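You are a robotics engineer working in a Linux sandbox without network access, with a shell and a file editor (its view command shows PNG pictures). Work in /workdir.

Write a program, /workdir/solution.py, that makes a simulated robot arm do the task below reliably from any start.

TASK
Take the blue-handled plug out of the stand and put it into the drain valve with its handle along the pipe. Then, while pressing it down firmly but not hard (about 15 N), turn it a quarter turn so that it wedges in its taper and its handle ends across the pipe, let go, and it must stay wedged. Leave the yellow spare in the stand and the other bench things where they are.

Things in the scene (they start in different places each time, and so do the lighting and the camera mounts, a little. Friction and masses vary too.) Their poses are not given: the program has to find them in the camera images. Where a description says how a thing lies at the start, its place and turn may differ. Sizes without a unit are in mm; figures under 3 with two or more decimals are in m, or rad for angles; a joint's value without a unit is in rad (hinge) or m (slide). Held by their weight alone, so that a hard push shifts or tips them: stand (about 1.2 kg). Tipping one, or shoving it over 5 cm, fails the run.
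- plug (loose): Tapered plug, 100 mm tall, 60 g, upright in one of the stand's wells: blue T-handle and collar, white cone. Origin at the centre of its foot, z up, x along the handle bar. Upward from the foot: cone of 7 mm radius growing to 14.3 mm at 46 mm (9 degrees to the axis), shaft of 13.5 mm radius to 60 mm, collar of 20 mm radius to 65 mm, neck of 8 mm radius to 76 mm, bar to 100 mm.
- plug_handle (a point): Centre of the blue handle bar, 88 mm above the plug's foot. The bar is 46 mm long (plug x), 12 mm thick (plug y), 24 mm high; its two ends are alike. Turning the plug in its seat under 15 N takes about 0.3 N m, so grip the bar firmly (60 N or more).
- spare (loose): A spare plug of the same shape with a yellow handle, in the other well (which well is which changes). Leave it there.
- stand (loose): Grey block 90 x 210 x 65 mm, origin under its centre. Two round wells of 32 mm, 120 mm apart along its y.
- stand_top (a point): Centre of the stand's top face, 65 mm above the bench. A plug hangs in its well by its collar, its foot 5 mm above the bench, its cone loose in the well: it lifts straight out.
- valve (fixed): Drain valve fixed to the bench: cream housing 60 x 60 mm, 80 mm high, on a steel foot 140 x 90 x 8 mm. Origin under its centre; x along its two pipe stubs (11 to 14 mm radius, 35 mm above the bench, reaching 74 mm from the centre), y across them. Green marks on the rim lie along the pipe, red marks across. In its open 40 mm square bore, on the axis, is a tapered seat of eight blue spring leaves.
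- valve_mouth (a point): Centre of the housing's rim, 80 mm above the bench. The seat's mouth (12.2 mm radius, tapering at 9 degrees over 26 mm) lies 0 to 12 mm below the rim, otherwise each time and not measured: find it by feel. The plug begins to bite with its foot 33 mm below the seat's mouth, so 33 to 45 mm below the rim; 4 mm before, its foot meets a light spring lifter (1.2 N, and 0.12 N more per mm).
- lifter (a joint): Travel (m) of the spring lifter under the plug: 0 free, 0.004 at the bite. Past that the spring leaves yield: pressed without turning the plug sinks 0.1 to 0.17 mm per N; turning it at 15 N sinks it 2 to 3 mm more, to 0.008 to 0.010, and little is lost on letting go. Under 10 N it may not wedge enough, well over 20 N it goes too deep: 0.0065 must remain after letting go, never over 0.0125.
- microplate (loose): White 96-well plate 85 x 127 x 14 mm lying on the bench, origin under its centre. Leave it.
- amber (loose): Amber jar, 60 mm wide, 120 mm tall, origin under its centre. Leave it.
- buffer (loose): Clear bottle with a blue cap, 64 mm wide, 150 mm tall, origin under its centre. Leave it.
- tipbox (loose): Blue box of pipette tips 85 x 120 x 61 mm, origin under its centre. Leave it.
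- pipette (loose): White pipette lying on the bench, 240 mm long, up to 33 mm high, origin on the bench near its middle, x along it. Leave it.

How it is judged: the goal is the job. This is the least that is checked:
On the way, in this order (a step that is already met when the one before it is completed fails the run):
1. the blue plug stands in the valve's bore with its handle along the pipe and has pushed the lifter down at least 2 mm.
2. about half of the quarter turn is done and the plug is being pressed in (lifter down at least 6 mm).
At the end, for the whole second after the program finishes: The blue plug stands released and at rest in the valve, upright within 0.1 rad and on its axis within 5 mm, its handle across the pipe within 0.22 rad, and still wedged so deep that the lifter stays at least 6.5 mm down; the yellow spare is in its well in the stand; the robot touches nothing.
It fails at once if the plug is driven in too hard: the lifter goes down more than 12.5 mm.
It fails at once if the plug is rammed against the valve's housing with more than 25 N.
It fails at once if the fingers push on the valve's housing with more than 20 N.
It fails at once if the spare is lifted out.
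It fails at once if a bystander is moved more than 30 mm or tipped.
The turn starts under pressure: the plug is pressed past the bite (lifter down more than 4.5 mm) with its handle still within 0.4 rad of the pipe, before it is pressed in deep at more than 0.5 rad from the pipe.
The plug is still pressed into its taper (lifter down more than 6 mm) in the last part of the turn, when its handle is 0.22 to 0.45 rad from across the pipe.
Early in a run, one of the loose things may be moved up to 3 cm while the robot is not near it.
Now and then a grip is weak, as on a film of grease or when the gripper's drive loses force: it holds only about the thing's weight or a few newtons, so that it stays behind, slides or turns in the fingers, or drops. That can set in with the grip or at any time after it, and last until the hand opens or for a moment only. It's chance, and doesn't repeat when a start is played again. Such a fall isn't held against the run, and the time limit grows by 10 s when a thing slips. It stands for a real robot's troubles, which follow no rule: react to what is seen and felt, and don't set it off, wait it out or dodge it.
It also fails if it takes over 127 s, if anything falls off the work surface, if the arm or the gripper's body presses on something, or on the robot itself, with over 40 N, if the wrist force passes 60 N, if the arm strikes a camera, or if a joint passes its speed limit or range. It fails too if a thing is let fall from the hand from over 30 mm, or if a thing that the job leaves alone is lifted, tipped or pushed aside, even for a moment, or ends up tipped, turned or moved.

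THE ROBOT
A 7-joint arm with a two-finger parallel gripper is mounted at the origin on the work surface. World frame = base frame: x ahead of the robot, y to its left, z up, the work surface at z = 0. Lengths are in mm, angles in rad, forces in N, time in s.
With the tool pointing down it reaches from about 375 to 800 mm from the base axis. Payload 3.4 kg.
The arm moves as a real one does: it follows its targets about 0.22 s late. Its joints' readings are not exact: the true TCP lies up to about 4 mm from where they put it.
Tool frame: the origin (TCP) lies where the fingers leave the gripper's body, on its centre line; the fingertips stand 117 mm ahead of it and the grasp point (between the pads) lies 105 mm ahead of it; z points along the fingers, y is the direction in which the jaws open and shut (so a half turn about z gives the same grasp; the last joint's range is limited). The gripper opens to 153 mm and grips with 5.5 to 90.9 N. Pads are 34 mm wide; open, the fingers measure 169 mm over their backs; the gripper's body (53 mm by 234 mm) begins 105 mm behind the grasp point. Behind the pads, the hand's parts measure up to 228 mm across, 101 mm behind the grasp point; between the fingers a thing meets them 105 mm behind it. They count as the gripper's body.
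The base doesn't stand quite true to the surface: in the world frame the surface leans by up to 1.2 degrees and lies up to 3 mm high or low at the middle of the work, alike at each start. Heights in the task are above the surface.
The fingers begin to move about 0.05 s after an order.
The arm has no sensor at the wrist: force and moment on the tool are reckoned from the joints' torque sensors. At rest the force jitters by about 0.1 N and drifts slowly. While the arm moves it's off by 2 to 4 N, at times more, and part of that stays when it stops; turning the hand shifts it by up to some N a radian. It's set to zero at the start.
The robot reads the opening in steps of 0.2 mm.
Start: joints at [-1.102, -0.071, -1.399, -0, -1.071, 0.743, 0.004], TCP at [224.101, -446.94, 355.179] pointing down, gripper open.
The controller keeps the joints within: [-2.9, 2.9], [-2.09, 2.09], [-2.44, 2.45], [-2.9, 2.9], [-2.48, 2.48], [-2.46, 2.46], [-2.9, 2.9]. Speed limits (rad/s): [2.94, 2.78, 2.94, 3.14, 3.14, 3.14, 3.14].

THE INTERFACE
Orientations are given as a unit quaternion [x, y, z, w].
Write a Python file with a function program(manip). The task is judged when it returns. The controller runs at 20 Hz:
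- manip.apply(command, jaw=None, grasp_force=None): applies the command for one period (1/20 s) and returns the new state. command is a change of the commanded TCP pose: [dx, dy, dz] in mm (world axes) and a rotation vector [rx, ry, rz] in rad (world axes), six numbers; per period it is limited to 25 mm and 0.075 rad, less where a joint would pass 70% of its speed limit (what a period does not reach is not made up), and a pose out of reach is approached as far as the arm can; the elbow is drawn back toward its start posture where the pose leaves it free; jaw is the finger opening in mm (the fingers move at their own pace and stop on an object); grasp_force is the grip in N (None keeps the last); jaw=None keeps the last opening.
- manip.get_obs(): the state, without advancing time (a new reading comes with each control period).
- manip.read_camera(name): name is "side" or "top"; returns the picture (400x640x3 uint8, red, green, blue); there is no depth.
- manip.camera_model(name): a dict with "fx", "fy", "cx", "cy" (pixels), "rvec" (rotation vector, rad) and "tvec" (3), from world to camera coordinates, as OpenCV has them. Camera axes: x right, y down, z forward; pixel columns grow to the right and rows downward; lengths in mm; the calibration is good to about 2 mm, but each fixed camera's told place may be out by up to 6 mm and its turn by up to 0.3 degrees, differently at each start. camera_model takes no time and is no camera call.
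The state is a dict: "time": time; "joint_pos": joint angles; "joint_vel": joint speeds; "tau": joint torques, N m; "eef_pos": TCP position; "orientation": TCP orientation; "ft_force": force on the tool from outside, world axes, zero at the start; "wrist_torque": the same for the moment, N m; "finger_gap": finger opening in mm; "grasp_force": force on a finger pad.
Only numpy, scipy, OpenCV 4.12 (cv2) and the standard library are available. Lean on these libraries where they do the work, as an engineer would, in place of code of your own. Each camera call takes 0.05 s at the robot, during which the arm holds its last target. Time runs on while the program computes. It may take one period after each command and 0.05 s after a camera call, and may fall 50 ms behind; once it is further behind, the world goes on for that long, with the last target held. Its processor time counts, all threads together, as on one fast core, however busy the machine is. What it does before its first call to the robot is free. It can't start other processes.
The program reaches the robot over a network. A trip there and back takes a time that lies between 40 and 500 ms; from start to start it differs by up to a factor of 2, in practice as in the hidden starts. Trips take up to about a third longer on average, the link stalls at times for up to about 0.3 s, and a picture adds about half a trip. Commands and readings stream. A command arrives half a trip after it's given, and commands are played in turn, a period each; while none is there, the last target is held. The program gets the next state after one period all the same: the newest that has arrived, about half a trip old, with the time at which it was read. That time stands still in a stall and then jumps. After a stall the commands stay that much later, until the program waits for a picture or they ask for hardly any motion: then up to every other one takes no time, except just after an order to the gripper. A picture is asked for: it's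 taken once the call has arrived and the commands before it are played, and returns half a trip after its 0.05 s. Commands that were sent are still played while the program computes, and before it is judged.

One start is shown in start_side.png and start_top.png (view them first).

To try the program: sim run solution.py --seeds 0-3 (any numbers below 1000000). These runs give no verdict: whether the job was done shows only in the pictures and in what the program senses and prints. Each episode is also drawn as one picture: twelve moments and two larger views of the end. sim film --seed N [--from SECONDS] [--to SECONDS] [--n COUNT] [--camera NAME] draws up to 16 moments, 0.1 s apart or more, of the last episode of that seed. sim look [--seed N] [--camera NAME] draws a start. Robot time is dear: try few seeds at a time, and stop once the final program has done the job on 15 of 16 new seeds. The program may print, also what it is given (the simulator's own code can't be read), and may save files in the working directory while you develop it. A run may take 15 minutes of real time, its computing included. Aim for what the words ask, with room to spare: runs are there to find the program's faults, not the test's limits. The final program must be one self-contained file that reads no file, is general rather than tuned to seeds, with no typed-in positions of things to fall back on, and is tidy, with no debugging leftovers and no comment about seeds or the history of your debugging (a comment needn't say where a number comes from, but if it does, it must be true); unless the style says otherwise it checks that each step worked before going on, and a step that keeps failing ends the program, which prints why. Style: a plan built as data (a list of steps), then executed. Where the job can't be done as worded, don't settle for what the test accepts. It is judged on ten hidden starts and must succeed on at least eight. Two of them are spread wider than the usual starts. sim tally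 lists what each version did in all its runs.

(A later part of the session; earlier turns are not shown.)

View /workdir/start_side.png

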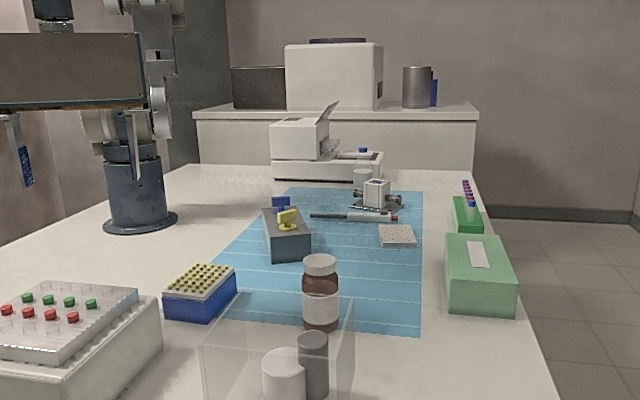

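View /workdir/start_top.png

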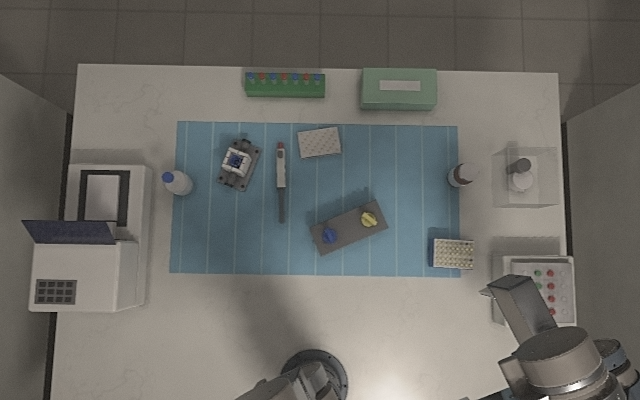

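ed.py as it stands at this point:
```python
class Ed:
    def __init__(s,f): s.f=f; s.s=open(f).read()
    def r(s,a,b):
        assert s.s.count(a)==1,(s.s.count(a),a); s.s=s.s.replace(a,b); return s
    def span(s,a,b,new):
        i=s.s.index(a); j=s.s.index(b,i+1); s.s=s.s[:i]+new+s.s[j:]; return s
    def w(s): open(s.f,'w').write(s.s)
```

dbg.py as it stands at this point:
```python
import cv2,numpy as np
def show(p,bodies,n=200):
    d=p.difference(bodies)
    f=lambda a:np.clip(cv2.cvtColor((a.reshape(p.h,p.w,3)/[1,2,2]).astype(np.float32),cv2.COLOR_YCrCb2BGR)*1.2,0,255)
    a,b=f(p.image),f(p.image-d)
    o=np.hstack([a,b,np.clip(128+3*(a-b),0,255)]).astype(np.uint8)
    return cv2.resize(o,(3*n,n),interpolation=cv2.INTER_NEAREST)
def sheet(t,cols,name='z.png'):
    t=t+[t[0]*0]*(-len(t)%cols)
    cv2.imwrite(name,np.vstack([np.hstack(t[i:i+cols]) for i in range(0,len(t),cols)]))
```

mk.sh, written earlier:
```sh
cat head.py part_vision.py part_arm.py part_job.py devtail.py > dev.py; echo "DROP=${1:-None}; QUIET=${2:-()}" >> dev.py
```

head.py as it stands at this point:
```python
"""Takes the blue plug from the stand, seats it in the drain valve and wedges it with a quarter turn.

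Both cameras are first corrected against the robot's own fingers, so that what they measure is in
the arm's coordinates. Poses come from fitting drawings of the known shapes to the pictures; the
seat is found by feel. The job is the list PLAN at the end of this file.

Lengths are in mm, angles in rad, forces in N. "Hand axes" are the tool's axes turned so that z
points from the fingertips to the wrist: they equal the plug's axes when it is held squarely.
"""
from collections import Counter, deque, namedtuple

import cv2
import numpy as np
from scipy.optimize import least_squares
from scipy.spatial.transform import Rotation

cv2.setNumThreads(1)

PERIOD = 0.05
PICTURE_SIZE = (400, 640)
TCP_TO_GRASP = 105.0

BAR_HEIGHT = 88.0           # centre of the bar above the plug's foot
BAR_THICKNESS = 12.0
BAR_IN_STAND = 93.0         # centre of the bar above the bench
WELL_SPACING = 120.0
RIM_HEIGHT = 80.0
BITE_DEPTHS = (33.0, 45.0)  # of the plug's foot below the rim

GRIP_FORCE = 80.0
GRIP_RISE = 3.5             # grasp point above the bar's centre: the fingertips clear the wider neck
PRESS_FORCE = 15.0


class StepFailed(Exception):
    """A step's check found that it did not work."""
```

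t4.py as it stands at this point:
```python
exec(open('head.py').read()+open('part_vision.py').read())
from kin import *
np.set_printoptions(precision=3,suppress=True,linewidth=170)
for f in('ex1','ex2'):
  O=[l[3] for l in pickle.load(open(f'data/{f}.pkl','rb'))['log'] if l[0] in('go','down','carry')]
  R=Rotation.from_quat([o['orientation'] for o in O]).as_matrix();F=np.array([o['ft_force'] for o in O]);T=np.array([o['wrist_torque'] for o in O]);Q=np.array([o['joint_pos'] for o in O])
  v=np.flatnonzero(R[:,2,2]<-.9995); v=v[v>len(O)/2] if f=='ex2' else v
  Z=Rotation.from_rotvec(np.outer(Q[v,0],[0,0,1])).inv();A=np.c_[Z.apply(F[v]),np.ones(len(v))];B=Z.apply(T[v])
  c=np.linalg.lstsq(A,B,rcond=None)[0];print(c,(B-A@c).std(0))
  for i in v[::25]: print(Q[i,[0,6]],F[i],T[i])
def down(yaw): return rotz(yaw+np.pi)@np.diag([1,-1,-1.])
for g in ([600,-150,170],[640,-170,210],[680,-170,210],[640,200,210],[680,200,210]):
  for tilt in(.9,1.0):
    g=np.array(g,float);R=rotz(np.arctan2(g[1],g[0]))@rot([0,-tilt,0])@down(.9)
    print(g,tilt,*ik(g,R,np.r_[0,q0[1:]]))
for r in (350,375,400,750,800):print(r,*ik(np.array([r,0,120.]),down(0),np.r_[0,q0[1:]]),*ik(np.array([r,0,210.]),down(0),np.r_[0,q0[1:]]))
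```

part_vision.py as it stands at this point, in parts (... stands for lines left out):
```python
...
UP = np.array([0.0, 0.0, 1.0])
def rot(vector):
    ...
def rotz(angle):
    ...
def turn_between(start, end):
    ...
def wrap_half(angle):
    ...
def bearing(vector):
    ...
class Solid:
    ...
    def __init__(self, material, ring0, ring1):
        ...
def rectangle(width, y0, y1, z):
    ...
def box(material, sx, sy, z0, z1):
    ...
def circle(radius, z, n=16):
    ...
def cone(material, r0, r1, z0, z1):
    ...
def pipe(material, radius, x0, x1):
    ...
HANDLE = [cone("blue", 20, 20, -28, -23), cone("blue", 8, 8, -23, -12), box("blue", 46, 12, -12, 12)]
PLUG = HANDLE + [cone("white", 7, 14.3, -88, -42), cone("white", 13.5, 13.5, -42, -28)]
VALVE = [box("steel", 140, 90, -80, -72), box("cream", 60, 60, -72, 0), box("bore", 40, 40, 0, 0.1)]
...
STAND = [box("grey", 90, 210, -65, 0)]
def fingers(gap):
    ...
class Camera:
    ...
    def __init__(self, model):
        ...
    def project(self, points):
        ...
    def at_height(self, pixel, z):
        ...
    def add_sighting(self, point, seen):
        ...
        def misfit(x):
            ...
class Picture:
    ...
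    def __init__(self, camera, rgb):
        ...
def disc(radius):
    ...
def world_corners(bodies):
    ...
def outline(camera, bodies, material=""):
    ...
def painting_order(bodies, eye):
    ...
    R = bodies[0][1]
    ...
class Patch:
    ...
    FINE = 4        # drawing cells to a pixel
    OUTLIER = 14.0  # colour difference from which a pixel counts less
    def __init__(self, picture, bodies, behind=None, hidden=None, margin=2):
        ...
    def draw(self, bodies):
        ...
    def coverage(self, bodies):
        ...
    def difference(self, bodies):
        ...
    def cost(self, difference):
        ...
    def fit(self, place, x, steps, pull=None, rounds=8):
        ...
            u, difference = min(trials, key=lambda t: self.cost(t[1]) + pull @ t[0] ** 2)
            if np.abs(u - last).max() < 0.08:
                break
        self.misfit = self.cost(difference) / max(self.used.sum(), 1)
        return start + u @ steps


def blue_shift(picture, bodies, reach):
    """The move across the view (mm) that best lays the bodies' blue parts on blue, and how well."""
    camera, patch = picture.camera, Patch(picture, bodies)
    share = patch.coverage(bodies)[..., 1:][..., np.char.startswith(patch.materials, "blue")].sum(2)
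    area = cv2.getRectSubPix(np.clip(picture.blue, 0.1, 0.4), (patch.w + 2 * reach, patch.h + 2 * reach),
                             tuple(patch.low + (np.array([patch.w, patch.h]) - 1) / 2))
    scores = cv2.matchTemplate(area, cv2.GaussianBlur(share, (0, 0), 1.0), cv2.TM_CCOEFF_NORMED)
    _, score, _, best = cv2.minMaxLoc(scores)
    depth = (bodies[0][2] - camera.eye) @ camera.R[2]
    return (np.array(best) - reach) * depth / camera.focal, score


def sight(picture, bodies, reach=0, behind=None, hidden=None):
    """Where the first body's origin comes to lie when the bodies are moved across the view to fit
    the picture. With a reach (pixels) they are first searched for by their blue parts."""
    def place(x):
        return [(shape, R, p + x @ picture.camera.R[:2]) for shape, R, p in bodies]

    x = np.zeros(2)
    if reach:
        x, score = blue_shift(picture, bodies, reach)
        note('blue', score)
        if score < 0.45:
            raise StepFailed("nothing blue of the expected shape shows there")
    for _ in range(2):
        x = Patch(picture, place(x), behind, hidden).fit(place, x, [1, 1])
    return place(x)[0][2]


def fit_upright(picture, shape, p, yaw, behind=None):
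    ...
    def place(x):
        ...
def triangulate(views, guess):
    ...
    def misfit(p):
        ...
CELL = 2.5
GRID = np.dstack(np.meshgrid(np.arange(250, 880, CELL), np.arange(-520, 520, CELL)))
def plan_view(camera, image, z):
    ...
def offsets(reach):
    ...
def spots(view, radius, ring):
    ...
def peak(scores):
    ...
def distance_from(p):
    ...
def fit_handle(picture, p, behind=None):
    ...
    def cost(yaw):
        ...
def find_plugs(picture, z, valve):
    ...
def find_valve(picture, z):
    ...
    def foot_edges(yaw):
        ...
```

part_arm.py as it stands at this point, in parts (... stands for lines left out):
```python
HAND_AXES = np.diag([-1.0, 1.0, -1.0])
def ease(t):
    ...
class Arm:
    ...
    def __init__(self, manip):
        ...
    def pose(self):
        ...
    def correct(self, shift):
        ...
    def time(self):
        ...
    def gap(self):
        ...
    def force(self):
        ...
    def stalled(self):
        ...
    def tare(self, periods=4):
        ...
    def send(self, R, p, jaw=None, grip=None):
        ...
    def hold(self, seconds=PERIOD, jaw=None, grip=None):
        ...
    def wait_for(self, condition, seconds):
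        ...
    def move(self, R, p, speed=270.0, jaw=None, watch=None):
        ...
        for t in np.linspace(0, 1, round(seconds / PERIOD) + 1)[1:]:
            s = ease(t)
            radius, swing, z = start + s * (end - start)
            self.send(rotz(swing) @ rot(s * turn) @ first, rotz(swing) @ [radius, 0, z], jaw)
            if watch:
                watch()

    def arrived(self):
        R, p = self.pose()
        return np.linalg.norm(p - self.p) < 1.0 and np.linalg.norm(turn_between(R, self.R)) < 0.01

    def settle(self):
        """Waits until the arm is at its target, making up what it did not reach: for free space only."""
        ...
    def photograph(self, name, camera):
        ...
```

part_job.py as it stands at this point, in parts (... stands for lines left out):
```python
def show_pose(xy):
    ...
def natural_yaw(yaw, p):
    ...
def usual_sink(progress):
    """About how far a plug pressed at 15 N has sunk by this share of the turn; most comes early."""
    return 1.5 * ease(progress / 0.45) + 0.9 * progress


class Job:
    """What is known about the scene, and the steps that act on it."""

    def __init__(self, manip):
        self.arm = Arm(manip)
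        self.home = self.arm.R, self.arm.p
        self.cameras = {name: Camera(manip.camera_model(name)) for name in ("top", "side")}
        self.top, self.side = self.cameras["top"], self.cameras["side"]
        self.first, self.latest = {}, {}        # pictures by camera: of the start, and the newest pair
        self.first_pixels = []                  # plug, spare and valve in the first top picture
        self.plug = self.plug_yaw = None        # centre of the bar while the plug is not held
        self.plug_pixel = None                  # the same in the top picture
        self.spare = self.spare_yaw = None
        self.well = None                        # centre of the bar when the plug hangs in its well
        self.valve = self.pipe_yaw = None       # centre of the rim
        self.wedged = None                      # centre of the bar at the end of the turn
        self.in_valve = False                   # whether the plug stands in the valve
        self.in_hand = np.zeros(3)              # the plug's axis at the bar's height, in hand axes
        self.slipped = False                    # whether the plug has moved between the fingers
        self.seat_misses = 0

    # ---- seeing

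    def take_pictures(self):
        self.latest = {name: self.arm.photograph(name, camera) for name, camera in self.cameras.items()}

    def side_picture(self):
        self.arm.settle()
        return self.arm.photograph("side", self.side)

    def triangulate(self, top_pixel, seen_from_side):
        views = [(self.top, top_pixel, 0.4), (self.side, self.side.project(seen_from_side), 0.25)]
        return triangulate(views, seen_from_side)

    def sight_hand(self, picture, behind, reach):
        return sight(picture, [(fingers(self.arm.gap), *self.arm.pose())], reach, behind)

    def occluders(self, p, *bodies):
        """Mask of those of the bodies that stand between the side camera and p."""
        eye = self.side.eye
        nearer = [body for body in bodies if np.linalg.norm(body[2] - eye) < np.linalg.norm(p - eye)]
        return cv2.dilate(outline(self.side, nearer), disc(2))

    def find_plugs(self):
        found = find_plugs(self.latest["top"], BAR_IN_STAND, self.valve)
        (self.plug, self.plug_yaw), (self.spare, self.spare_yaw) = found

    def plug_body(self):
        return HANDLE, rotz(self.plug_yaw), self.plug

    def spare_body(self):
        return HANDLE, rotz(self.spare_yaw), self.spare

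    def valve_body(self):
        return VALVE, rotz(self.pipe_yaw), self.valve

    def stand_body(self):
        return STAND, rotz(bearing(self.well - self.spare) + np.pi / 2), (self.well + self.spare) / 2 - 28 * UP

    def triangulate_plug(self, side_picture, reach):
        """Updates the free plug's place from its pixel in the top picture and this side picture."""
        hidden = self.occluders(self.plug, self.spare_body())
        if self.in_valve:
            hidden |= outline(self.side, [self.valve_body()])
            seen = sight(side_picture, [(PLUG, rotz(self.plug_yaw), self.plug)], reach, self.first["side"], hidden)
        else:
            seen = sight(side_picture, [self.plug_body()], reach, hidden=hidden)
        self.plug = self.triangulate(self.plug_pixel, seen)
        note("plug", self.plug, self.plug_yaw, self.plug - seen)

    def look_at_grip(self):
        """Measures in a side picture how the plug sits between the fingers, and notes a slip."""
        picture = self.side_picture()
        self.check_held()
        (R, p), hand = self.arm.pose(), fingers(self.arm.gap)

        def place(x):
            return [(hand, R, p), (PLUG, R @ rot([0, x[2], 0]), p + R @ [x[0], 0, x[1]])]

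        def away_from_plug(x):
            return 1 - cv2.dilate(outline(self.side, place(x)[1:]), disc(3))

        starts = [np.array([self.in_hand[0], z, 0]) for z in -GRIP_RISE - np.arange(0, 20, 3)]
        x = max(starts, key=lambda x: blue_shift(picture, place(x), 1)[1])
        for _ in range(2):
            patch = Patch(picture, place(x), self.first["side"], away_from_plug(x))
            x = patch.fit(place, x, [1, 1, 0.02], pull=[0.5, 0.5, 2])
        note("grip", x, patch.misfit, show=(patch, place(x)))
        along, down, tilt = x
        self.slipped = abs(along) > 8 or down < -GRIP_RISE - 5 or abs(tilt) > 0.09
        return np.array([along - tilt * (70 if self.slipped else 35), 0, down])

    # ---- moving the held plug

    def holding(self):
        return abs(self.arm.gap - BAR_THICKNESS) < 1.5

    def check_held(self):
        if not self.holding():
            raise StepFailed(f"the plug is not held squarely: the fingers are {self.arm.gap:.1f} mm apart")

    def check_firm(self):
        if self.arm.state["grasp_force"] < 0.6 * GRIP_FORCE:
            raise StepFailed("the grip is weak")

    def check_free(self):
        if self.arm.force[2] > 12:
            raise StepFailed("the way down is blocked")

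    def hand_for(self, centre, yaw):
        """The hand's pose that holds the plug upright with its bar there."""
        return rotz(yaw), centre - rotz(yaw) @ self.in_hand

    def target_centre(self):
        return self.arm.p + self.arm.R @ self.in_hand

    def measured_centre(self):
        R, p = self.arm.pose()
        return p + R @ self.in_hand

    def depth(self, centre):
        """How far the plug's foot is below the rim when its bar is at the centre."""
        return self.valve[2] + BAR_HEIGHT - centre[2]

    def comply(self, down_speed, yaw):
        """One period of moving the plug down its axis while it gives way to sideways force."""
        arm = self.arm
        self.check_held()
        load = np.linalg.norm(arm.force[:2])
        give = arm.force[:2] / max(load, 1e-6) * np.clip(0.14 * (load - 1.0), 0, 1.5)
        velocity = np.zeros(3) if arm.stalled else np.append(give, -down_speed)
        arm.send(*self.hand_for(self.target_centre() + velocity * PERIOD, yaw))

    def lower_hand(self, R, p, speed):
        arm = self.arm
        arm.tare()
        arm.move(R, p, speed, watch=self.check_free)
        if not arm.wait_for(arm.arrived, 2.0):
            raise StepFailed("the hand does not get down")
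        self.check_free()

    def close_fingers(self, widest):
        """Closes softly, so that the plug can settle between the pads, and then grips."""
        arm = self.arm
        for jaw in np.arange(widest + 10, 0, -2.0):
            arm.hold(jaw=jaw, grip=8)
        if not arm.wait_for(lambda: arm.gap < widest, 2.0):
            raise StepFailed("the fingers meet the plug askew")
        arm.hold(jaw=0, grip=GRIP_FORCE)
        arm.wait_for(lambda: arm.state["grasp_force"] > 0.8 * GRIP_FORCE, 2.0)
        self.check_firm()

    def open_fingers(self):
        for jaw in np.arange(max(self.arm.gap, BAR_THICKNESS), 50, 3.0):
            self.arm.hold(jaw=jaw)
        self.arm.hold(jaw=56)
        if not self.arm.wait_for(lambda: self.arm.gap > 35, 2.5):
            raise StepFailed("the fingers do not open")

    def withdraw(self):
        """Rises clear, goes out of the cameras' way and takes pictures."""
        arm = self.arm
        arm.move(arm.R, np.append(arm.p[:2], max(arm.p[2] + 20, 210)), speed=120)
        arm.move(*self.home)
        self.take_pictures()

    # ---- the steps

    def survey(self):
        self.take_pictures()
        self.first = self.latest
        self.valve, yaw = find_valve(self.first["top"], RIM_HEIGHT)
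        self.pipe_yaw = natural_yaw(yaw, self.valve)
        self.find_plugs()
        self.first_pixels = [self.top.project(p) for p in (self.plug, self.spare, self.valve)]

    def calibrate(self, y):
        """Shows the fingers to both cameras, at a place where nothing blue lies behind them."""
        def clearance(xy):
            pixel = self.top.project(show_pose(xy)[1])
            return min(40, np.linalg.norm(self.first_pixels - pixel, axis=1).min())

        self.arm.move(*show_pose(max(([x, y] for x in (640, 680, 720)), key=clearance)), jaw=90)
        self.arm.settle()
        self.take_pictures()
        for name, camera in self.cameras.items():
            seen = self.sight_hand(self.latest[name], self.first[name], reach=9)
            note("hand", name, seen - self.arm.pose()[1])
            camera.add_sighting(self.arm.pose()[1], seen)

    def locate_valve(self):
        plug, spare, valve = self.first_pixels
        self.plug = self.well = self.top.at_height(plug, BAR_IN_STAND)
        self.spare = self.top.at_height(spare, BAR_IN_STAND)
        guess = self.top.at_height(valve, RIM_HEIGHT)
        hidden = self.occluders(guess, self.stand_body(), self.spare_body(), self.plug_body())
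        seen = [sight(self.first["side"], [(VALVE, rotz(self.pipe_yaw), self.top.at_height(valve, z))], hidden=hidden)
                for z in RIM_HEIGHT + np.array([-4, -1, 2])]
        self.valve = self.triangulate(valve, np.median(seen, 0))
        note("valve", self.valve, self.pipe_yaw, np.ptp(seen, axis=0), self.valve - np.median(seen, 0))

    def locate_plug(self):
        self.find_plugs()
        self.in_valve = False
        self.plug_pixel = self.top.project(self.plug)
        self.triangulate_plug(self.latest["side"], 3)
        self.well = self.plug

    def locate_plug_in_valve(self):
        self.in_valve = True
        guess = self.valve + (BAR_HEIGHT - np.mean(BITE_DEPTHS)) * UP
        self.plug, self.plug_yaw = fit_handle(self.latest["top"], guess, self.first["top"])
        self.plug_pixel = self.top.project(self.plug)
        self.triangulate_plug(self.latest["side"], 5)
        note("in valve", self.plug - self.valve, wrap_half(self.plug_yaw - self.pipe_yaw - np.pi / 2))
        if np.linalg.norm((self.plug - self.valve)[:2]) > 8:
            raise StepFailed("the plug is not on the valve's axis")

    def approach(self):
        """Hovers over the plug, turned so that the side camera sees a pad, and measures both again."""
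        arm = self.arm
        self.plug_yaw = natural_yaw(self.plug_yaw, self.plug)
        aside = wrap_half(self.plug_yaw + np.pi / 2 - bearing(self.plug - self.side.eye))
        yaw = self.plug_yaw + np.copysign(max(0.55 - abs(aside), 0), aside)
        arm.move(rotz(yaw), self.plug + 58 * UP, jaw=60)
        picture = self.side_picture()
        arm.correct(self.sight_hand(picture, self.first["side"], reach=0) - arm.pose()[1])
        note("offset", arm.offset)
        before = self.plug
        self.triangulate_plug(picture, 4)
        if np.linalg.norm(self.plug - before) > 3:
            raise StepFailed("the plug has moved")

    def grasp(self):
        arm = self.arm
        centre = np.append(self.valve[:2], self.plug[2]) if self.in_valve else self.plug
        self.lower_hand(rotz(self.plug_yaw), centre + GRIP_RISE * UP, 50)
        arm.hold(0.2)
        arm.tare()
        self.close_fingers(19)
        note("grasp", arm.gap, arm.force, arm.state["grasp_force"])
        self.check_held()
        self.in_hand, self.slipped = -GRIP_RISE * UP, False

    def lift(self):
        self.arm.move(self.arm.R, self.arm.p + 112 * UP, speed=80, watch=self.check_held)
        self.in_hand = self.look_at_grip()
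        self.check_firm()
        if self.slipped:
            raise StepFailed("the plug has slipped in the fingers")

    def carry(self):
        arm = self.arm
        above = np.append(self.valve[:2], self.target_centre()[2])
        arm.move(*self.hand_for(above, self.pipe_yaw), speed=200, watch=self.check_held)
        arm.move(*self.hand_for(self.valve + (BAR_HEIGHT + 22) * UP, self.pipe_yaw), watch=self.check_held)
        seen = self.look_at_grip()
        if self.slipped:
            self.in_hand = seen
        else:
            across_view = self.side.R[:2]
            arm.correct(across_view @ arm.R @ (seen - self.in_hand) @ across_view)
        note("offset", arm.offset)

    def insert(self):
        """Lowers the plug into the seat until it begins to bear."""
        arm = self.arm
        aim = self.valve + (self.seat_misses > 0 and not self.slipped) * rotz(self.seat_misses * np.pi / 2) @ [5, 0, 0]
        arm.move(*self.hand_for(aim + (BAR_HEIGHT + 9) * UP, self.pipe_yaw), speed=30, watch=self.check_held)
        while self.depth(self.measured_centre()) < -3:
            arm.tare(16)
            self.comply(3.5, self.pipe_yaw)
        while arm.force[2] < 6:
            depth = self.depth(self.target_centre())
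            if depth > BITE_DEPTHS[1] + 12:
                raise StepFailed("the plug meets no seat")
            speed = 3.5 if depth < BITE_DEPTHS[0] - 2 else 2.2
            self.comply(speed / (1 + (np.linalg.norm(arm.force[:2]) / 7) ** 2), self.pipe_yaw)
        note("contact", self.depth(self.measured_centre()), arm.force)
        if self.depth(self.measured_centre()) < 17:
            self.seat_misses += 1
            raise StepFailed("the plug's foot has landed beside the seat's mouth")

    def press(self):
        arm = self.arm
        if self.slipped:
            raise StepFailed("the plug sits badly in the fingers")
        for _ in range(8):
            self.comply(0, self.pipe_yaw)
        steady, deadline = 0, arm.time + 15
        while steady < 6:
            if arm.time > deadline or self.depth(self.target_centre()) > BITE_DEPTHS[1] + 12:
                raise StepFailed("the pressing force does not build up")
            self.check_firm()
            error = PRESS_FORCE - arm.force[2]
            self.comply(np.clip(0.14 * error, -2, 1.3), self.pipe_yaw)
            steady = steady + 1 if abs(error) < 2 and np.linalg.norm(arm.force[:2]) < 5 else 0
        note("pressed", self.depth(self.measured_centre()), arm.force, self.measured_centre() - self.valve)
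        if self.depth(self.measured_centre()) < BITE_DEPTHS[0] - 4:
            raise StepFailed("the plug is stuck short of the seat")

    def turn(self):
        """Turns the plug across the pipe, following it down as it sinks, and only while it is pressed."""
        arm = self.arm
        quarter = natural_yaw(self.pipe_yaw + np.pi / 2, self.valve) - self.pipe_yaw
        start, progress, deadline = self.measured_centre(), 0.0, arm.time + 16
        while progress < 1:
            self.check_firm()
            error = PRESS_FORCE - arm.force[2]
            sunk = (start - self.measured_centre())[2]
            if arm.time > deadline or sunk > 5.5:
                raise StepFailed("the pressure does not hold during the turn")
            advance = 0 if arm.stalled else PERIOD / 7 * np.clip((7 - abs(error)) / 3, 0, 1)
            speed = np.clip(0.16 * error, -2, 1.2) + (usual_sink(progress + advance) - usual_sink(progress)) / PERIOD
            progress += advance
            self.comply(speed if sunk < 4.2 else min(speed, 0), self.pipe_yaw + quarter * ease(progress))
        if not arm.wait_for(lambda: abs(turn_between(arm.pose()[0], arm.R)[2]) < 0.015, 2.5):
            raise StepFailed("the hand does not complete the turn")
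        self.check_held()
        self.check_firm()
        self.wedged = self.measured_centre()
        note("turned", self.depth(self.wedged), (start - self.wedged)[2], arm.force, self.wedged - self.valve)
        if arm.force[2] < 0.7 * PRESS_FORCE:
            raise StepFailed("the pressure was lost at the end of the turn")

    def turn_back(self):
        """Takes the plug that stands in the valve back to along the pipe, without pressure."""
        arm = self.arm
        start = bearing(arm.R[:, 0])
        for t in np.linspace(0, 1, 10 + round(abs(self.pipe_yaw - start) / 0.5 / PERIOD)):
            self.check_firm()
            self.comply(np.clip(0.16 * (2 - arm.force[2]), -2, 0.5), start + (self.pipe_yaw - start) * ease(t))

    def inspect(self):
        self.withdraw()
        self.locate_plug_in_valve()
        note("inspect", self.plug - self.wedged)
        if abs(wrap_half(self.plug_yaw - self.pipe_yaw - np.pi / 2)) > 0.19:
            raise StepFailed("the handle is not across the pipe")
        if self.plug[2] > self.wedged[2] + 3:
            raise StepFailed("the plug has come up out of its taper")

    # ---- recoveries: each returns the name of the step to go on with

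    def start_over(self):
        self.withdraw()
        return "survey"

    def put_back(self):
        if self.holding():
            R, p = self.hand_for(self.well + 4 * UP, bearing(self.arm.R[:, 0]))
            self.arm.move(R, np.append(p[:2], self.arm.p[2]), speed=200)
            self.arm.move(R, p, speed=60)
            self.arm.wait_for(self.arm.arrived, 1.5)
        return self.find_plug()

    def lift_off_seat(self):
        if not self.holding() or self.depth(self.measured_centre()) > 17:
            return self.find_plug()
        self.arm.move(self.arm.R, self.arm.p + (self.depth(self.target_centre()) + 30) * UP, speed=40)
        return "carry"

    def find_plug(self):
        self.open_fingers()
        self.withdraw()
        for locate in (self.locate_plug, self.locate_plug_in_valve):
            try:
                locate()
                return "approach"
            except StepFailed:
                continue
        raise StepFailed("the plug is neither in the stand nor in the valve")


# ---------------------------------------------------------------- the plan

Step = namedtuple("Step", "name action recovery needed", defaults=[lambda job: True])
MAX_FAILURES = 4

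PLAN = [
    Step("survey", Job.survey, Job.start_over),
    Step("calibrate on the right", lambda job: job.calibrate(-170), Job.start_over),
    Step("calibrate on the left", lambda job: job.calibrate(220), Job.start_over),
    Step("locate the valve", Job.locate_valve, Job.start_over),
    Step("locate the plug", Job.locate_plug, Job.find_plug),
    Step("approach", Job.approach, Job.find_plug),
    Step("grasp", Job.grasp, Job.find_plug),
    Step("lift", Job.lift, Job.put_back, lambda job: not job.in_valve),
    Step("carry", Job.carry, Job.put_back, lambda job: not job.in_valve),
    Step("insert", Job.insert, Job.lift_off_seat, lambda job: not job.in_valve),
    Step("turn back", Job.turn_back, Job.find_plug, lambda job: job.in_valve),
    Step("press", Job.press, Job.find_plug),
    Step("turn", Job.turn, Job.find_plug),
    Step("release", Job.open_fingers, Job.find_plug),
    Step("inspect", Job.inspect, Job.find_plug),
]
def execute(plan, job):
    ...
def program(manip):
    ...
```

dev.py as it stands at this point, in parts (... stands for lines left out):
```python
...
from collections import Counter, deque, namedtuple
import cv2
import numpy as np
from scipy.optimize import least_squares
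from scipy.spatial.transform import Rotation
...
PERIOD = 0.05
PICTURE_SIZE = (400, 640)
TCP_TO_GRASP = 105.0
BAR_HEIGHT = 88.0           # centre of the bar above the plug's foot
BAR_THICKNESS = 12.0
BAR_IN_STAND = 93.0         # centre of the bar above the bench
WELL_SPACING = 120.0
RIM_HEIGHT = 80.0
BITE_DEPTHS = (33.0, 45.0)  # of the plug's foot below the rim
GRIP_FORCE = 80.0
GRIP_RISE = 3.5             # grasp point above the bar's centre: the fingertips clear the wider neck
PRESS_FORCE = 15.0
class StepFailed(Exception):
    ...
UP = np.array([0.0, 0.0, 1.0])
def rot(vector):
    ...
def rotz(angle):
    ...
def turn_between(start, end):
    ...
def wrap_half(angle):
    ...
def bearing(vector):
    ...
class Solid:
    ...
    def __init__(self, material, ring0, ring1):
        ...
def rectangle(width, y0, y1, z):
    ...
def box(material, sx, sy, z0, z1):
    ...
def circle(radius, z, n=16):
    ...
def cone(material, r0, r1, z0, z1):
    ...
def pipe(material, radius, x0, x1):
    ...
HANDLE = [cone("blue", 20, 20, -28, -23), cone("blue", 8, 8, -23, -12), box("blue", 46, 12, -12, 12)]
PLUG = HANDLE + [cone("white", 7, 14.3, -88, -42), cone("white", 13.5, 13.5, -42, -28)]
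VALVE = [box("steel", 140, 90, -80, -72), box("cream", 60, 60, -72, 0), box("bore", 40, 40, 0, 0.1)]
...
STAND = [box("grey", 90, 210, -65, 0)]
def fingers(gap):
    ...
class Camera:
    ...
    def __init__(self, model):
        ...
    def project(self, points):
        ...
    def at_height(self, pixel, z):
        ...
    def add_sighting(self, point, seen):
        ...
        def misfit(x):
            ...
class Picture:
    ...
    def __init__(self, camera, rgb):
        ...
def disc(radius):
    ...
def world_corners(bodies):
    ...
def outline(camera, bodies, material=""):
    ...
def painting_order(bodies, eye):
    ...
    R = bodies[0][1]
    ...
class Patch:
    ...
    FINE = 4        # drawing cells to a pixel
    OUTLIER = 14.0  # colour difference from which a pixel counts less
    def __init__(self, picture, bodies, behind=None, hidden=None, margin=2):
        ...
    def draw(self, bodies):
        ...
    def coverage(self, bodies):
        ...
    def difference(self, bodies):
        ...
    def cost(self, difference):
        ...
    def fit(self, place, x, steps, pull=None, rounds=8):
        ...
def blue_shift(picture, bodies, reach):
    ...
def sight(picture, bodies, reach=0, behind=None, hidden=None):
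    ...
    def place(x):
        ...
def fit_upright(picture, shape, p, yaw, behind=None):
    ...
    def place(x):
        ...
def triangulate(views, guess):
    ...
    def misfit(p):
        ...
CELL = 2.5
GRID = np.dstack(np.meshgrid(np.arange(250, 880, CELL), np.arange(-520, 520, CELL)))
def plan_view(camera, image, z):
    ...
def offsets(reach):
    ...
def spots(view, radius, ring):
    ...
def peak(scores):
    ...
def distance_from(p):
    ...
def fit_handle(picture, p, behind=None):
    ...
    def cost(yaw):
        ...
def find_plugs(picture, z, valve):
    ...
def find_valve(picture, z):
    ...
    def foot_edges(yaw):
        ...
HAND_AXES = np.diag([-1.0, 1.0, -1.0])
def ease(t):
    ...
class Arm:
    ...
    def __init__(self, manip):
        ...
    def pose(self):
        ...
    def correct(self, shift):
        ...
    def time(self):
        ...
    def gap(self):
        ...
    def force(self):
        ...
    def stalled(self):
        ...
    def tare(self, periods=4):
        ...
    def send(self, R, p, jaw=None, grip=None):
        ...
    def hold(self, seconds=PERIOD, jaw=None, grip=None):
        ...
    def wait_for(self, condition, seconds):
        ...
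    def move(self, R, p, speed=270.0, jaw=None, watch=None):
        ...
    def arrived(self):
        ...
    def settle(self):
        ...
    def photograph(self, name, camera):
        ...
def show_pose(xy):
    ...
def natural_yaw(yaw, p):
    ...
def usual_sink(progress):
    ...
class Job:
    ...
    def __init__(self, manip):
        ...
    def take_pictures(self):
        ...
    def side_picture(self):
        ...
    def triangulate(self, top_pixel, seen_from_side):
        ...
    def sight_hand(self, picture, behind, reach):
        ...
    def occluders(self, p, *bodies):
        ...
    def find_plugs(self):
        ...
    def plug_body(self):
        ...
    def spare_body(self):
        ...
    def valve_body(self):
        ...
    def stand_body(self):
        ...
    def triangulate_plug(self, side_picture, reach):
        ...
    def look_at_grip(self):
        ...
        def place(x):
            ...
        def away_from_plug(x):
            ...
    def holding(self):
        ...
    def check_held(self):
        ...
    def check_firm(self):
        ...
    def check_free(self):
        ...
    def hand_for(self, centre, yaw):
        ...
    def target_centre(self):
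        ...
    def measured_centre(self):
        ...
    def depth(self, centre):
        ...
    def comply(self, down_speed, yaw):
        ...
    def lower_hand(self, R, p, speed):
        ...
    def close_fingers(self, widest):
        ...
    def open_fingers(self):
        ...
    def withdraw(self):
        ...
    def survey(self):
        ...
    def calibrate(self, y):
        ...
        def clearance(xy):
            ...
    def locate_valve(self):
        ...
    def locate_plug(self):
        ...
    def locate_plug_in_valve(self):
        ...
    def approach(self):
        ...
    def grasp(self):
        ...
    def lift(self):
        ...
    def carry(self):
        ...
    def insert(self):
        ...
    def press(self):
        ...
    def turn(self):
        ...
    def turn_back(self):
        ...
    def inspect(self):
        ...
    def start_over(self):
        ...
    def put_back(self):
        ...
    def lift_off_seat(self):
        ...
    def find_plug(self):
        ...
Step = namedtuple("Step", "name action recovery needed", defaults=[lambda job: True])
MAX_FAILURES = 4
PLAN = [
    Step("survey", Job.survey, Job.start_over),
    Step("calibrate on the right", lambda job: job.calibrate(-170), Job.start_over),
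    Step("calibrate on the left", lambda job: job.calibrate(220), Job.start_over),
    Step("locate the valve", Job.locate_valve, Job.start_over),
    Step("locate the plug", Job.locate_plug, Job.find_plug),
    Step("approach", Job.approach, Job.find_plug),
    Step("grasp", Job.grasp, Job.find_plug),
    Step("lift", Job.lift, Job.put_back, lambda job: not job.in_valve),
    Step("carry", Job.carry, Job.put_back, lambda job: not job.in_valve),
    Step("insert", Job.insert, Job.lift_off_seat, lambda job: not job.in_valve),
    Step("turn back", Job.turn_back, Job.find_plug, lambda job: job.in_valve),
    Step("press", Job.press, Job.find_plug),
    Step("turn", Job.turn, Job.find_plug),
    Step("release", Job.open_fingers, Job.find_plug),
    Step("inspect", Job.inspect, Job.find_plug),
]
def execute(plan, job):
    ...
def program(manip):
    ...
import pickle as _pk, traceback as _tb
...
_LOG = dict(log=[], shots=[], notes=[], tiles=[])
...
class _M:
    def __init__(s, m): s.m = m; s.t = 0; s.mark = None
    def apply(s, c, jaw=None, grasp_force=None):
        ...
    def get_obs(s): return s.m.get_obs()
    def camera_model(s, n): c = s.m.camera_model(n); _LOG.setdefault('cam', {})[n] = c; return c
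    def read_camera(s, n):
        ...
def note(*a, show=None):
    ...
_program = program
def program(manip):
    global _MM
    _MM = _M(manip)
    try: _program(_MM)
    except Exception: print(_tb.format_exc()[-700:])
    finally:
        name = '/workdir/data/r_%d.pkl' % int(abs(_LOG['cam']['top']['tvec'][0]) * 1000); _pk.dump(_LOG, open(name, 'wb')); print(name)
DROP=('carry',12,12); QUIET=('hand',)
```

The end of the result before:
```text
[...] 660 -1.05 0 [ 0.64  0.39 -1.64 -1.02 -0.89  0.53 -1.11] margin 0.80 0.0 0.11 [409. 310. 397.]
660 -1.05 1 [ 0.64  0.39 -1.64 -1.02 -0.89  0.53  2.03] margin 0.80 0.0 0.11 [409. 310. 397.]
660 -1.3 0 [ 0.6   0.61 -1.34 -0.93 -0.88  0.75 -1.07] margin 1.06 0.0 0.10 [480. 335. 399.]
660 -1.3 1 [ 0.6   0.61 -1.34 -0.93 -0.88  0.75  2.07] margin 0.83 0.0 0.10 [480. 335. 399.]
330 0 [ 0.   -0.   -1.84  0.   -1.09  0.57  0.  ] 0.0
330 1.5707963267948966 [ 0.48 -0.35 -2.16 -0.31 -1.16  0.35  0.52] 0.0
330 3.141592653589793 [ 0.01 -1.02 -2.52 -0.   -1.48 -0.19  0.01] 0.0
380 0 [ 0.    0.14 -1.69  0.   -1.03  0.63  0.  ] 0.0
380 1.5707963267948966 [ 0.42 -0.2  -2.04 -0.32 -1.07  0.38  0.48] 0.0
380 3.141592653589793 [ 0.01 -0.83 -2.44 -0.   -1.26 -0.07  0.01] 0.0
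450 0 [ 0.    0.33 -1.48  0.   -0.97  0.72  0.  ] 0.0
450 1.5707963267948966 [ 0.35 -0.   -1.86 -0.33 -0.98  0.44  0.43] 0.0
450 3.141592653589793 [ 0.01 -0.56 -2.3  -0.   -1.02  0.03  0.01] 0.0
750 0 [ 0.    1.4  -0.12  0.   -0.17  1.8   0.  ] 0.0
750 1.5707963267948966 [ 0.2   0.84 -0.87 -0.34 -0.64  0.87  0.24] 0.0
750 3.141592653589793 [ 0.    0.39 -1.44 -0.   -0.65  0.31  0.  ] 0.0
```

```bash
cd /workdir; cat >> part_vision.py <<'E'


def lying(azimuth, roll=0.0):
    """Axes of a plug that rests on its foot and collar, its handle toward the azimuth."""
    return rotz(azimuth) @ rot([0, np.pi / 2 - LYING_PITCH, 0]) @ rotz(roll)


def find_new_blue(picture, before, z, well):
    """Where at height z blue shows that is neither in the earlier picture nor near blue that was."""
    now, then = (plan_view(picture.camera, p.blue, z) for p in (picture, before))
    was_blue = np.uint8((cv2.blur(then, (5, 5)) > 0.25) & (distance_from(well) > 50))
    score, xy = peak(spots(now - then, 16, (35, 45)) * (1 - cv2.dilate(was_blue, disc(14))))
    if score < 0.08:
        raise StepFailed("the plug does not show anywhere")
    return np.append(xy, z)


def fit_lying(picture, before, p):
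    """Centre of the bar, azimuth and roll of a lying plug whose blue parts show at p."""
    def place(x):
        return [(PLUG, lying(x[2], x[3]), np.array([x[0], x[1], p[2]]))]

    def gain(x):
        patch = Patch(picture, place(x), before)
        return patch.cost((patch.image - patch.backdrop) * patch.used) - patch.cost(patch.difference(place(x)))

    x = max(([*(p + rotz(a) @ [8, 0, 0])[:2], a, 0.8] for a in np.arange(24) * np.pi / 12), key=gain)
    for _ in range(2):
        x = Patch(picture, place(x), before).fit(place, x, [1, 1, 0.03, 0.15])
        x = max(([*x[:3], x[3] + roll] for roll in np.arange(8) * np.pi / 8), key=gain)
    x = Patch(picture, place(x), before).fit(place, x, [1, 1, 0.03, 0.15])
    note("lying", x, gain(x), show=(Patch(picture, place(x), before), place(x)))
    return place(x)[0][2], x[2], x[3]


def touches(points, bodies, margin):
    """Whether any of the points lies within the margin of the box around one of the bodies' solids."""
    for shape, R, p in bodies:
        local = (points - p) @ R
        for solid in shape:
            if np.all((local > solid.corners.min(0) - margin) & (local < solid.corners.max(0) + margin), 1).any():
                return True
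    return False
E
python3 - <<'E'
from ed import Ed
Ed('head.py').r("BITE_DEPTHS","STAND_HEIGHT = 65.0\nLYING_PITCH = np.arctan((20 - 7) / 60)     # of a plug that rests on its foot and collar\nLYING_BAR_HEIGHT = 7 * np.cos(LYING_PITCH) + BAR_HEIGHT * np.sin(LYING_PITCH)\nBITE_DEPTHS").r("from collections import Counter, deque, namedtuple\n","from collections import Counter, deque, namedtuple\nfrom itertools import product\n").w()
E
cat > t7.py <<'E'
exec(open('head.py').read()+open('part_vision.py').read())
from dbg import *
import dbg,pickle,time,glob
np.set_printoptions(precision=2,suppress=True,linewidth=170)
t=[]
def note(*a,show=None):
    print(*a)
    if show:t.append(dbg.show(*show,300))
for f in sorted(glob.glob('drops/*')):
    d=pickle.load(open(f,'rb'));T=Camera(d['cam']['top']);a=Picture(T,d['shots'][0][1]);b=Picture(T,[s for s in d['shots'] if s[0]=='top'][3 if '28093' not in f else 4][1])
    well=[n[1] for i,n in d['notes'] if n[0]=='plug'][0];t0=time.time()
    p=find_new_blue(b,a,23,well);print(f,p);fit_lying(b,a,p);print(time.time()-t0)
sheet(t,2)
E
OMP_NUM_THREADS=1 python3 t7.py
```

View /workdir/z.png

```text
drops/r_1069.pkl [405.  -37.5  23. ]
lying [398.84 -51.1    4.01   0.23] 454.75757
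0.8906548023223877
drops/r_19080.pkl [512.5 -32.5  23. ]
lying [515.36 -25.21   1.51   0.88] 557.5834
0.624891996383667
drops/r_2186.pkl [422.5 435.   23. ]
lying [430.89 439.89   0.18   3.11] 610.5452
0.789686918258667
drops/r_28093.pkl [520.  157.5  23. ]
lying [521.33 162.06   1.85   1.78] 700.1969
0.8445954322814941
```

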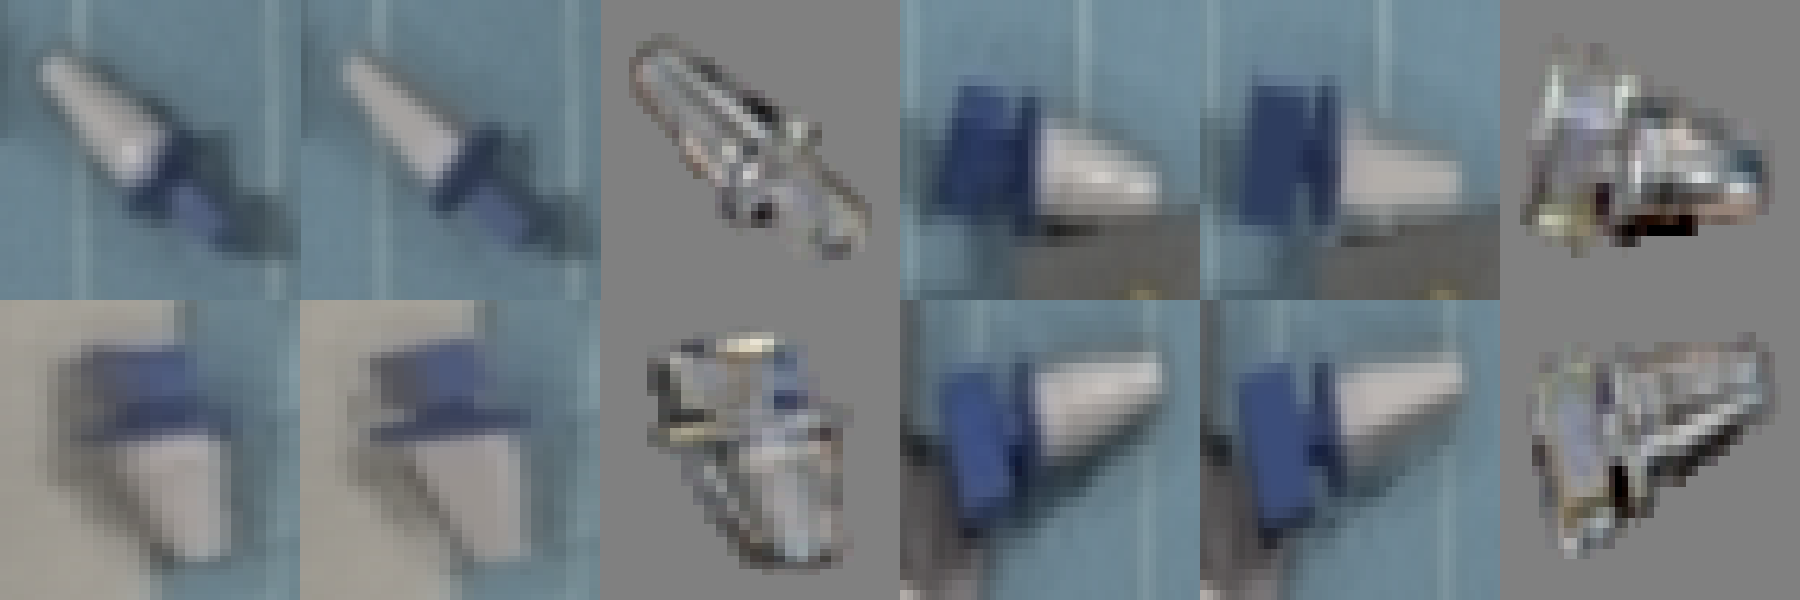

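```bash
cd /workdir; python3 - <<'E'
from ed import Ed
e=Ed('part_vision.py')
e.r("def blue_shift(picture, bodies, reach):","def blue_shift(picture, bodies, reach, behind=None):")
e.r('''    area = cv2.getRectSubPix(np.clip(picture.blue, 0.1, 0.4), (''','''    blue = np.clip(picture.blue, 0.1, 0.4)
    if behind is not None:
        blue = np.maximum(blue - np.clip(behind.blue, 0.1, 0.4), 0)
    area = cv2.getRectSubPix(blue, (''')
e.r("blue_shift(picture, bodies, reach)\n","blue_shift(picture, bodies, reach, behind)\n")
e.w()
e=Ed('part_arm.py')
e.r('''    def arrived(self):''','''    def giving_way(self, down_speed):
        """The shift for one period of moving down while yielding to sideways force."""
        if self.stalled:
            return np.zeros(3)
        load = np.linalg.norm(self.force[:2])
        give = self.force[:2] / max(load, 1e-6) * np.clip(0.14 * (load - 1.0), 0, 1.5)
        return np.append(give, -down_speed) * PERIOD

    def arrived(self):''')
e.w()
e=Ed('part_job.py')
e.span("        arm = self.arm\n        self.check_held()\n        load","    def lower_hand",'''        self.check_held()
        self.arm.send(*self.hand_for(self.target_centre() + self.arm.giving_way(down_speed), yaw))

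''')
e.r("        self.in_hand = np.zeros(3) ","        self.fallen = None                      # azimuth, roll and floor height while the plug lies\n        self.lean = 0.0                         # of the hand that picks the lying plug up\n        self.in_hand = np.zeros(3) ")
e.span("    def locate_plug_in_valve","    def approach",'''    def locate_standing_plug(self, in_valve):
        """Measures the plug where it may stand: in the valve or in its well."""
        self.in_valve = in_valve
        place = self.valve + (BAR_HEIGHT - np.mean(BITE_DEPTHS)) * UP if in_valve else self.well
        self.plug, self.plug_yaw = fit_handle(self.latest["top"], place, self.first["top"] if in_valve else None)
        self.plug_pixel = self.top.project(self.plug)
        self.triangulate_plug(self.latest["side"], 5)
        note("standing", in_valve, self.plug - place, wrap_half(self.plug_yaw - self.pipe_yaw - np.pi / 2))
        if np.any(np.abs(self.plug - place) > [8, 8, 20 if in_valve else 6]):
            raise StepFailed("the plug does not stand there")

    def locate_fallen_plug(self):
        self.in_valve = False
        floors = self.well[2] - BAR_IN_STAND, self.valve[2] - RIM_HEIGHT
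        spot = find_new_blue(self.latest["top"], self.first["top"], floors[0] + LYING_BAR_HEIGHT, self.well)
        pixel = self.top.project(spot)
        if touches(self.top.at_height(pixel, floors[0] + STAND_HEIGHT + 10)[None] - 20 * UP, [self.stand_body()], 0):
            floor = floors[0] + STAND_HEIGHT
        else:
            span = (self.valve - self.well)[:2]
            floor = np.interp((spot - self.well)[:2] @ span / (span @ span), [0, 1], floors)
        spot = self.top.at_height(pixel, floor + LYING_BAR_HEIGHT)
        self.plug, azimuth, roll = fit_lying(self.latest["top"], self.first["top"], spot)
        self.fallen = azimuth, roll, floor

    def lying_grasps(self):
        """Grasps (R, p, lean, opening) on the outer end of the lying plug's bar that clear stand and valve."""
        azimuth, roll, floor = self.fallen
        yaw = natural_yaw(azimuth, self.plug)
        end = self.plug + 10 * lying(azimuth)[:, 2]
        width = 46 * abs(np.sin(roll)) + BAR_THICKNESS * abs(np.cos(roll))
        for tip_height, opening, lean in product((3.5, 10), (64, width + 12, width + 6), (0.35, 0.15)):
            R = rotz(azimuth) @ rot([0, lean, 0]) @ rotz(yaw - azimuth)
            z = floor + tip_height + 12 * np.cos(lean) + 16 * np.sin(lean)
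            p = end + R[:, 2] * (z - end[2]) / R[2, 2]
            across = opening / 2 + np.array([0, 9])
            points = np.array(list(product(np.linspace(-16, 16, 5), np.r_[across, -across], np.arange(-12, 105, 4))))
            wrist_has_room = np.linalg.norm((p + 365 * R[:, 2])[:2]) > 280
            if wrist_has_room and not touches(points @ R.T + p, [self.stand_body(), self.spare_body(), self.valve_body()], 1.5):
                yield R, p, lean, opening

    def pick_up(self):
        """Takes the lying plug by its bar, the hand leaning toward the handle's end."""
        arm = self.arm
        grasp = next(self.lying_grasps(), None)
        if grasp is None:
            raise StepFailed("the fingers have no room beside the fallen plug")
        R, p, self.lean, opening = grasp
        note("pick", p, self.lean, opening)
        arm.move(R, p + R[:, 2] * (200 - p[2]) / R[2, 2], jaw=opening)
        arm.move(R, p + 45 * R[:, 2], speed=150)
        arm.settle()
        self.lower_hand(R, p, 30)
        self.close_fingers(56)
        self.in_hand = (self.plug - p) @ R * [1, 0, 1]
        note("picked", arm.gap, arm.force)
        self.check_anything_held()
        arm.move(R, p + R[:, 2] * (200 - p[2]) / R[2, 2], speed=120, watch=self.check_anything_held)

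    def stand_up(self):
        """Swings the picked-up plug upright, the wrist toward the robot's left, and leaves it in its well."""
        arm = self.arm
        flip = rotz(natural_yaw(self.fallen[0], self.plug) - self.fallen[0])
        upright = rotz(bearing(self.well) - 1.15)
        R = upright @ rot([0, self.lean + LYING_PITCH - np.pi / 2, 0]) @ flip
        foot_at_top = self.well + (STAND_HEIGHT + BAR_HEIGHT - BAR_IN_STAND) * UP - R @ self.in_hand
        arm.move(rotz(bearing(self.well)), self.well + 135 * UP, watch=self.check_anything_held)
        arm.move(R, foot_at_top + 70 * UP, watch=self.check_anything_held)
        for aside in (0, 8, -8):
            arm.move(R, foot_at_top + upright @ [aside, 0, 8], speed=80, watch=self.check_anything_held)
            arm.settle()
            arm.tare()
            while (depth := foot_at_top[2] - arm.p[2]) < 42 and arm.force[2] < 6:
                self.check_anything_held()
                arm.send(R, arm.p + arm.giving_way(5 if depth < 14 else 12))
            note("well", depth, arm.force)
            if depth > 30:
                break
            arm.move(R, arm.p + (depth + 8) * UP, speed=40)
        else:
            raise StepFailed("the plug does not go into its well")
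        arm.wait_for(arm.arrived, 1.0)
        self.open_fingers()
        arm.move(R, arm.p + 50 * R[:, 2], speed=100)
        self.fallen = None
        self.withdraw()

''')
e.r('''    def check_firm(self):''','''    def check_anything_held(self):
        if self.arm.gap < BAR_THICKNESS - 1.5:
            raise StepFailed("the fingers are empty")

    def check_firm(self):''')
e.span("        for jaw in np.arange(max(self.arm.gap","            raise StepFailed(\"the fingers do not open",'''        arm = self.arm
        wide = min(max(arm.gap + 20, 56), 90)
        for jaw in np.linspace(min(max(arm.gap, BAR_THICKNESS), wide), wide, 14):
            arm.hold(jaw=jaw)
        if not arm.wait_for(lambda: arm.gap > wide - 15, 2.5):
''')
e.r("        self.locate_plug_in_valve()\n        note(\"inspect\"","        self.locate_standing_plug(in_valve=True)\n        note(\"inspect\"")
e.r('''    def put_back(self):''','''    def look_again(self):
        if self.in_valve:
            return self.find_plug()
        self.open_fingers()
        self.withdraw()
        return "locate the plug"

    def put_back(self):''')
e.span("        for locate in (self.locate_plug,","\n\n# ------",'''        self.fallen = None
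        for in_valve in (True, False):
            try:
                self.locate_standing_plug(in_valve)
                return "approach"
            except StepFailed:
                continue
        self.locate_fallen_plug()
        return "pick up"

    def lay_down(self):
        if self.arm.gap > BAR_THICKNESS - 1.5:
            raise StepFailed("the fallen plug is in the hand but cannot be stood in its well")
        return self.find_plug()
''')
e.r('''    Step("locate the plug", Job.locate_plug, Job.find_plug),
    Step("approach", Job.approach, Job.find_plug),
    Step("grasp", Job.grasp, Job.find_plug),''','''    Step("pick up", Job.pick_up, Job.find_plug, lambda job: job.fallen),
    Step("stand up", Job.stand_up, Job.lay_down, lambda job: job.fallen),
    Step("locate the plug", Job.locate_plug, Job.find_plug),
    Step("approach", Job.approach, Job.look_again),
    Step("grasp", Job.grasp, Job.look_again),''')
e.w()
E
sh mk.sh "('carry',12,12)" "('hand','blue','offset','valve')"; sim run dev.py --seeds 13-14
```

```text
seed 13: ran (121.52 s, 1.54 s of it while the program computed)
  peaks (forces smoothed over 0.04 s; joint_speed as a share of its limit): {'wrist_N': 17.87, 'joint_speed': 0.46}
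  printed:
    8.6 plug [ 572.78 -248.33   88.  ] 0.2 [-0.02  0.4  -0.15]
    13.5 plug [ 572.83 -248.31   88.  ] 0.2 [0.05 0.02 0.  ]
    19.1 s: 'grasp' failed: the grip is weak
    22.9 plug [ 573.24 -248.45   88.43] 0.16 [-0.01  0.37 -0.13]
    27.5 plug [ 573.16 -248.28   89.28] 0.16 [ 0.07 -0.05  0.03]
    31.5 grasp 11.78 [ 0.21 -0.51  2.6 ] 79.93
    33.7 grip [-0.72 -3.36  0.  ] 0.39
    35.8 s: 'carry' failed: the plug is not held squarely: the fingers are 14.5 mm apart
    39.2 lying [435.35 -82.45   4.41   4.52] 487.06
    39.2 pick [433.26 -89.23  17.67] 0.35 64.0
    50.2 picked 11.63 [-0.68 -1.05  0.84]
    64.9 well 42.2 [-0.95 -3.37  2.07]
    71.0 plug [ 573.87 -245.51   88.9 ] 1.61 [ 0.1   0.35 -0.11]
    75.3 plug [ 573.84 -245.52   88.86] -1.53 [0.17 0.05 0.01]
    79.5 grasp 11.78 [ 0.35 -0.01  0.58] 79.99
    81.7 grip [ 0.58 -3.16 -0.02] 0.37
    85.6 grip [-0.53 -1.92  0.01] 0.27
    104.0 contact 40.02 [0.18 3.08 6.04]
    105.9 pressed 40.95 [-0.56  1.49 13.7 ] [-0.08  1.33 47.05]
    113.3 turned 44.08 3.13 [-3.42  1.27 14.56] [-3.6   4.07 43.92]
    118.4 plug [456.56 108.61 121.86] 1.7 [-0.93  2.11 -0.58]
    118.4 standing 1.0 [ 0.9  -1.43 -6.07] -0.03
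    118.4 inspect [ 4.5  -5.5  -0.98]
    119.9 s: the plug is wedged in the valve with its handle across the pipe
    /workdir/data/r_1069.pkl
seed 14: ran (39.76 s, 2.12 s of it while the program computed)
  peaks (forces smoothed over 0.04 s; joint_speed as a share of its limit): {'wrist_N': 1.6, 'joint_speed': 0.32}
  printed:
    9.1 plug [588.23 -43.25  90.24] -0.07 [-0.36  0.53 -0.22]
    14.1 plug [588.45 -43.2   90.2 ] -0.07 [-0.32 -0.07 -0.05]
    18.3 grasp 11.78 [-0.06 -0.04  0.36] 80.21
    20.5 grip [-0.35 -2.93  0.01] 0.36
    22.6 s: 'carry' failed: the plug is not held squarely: the fingers are 13.9 mm apart
    26.8 plug [567.98 -45.46 101.75] 0.0 [ 5.11 -1.5   1.34]
    26.8 standing 0.0 [-20.25  -2.22  11.5 ] -1.31
    26.8 lying [525.47 167.65   1.68   1.97] 600.51
    28.3 s: 'pick up' failed: the fingers have no room beside the fallen plug
    30.1 plug [564.89 -46.35 101.89] 0.42 [ 6.28 -1.32  1.5 ]
    30.1 standing 0.0 [-23.34  -3.1   11.65] -0.89
    30.1 lying [525.73 167.55   1.67   2.  ] 597.19
    31.6 s: 'pick up' failed: the fingers have no room beside the fallen plug
    33.2 plug [567.6  -45.66 101.82] 0.0 [ 5.33 -1.47  1.37]
    33.2 standing 0.0 [-20.63  -2.41  11.58] -1.31
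    33.2 lying [525.49 167.82   1.68   1.94] 600.5
    34.7 s: 'pick up' failed: the fingers have no room beside the fallen plug
    36.3 plug [565.57 -46.12 101.77] 0.36 [ 5.79 -1.39  1.43]
    36.3 standing 0.0 [-22.66  -2.87  11.53] -0.95
    36.3 lying [525.52 167.35   1.68   1.98] 599.02
    37.9 s: 'pick up' failed: the fingers have no room beside the fallen plug
    37.9 s: giving up: 'pick up' keeps failing: the fingers have no room beside the fallen plug
    /workdir/data/r_28093.pkl
seed 13 drawn, picture: /workdir/pics/film_30_13.png
seed 14 drawn, picture: /workdir/pics/film_30_14.png
2 run
```

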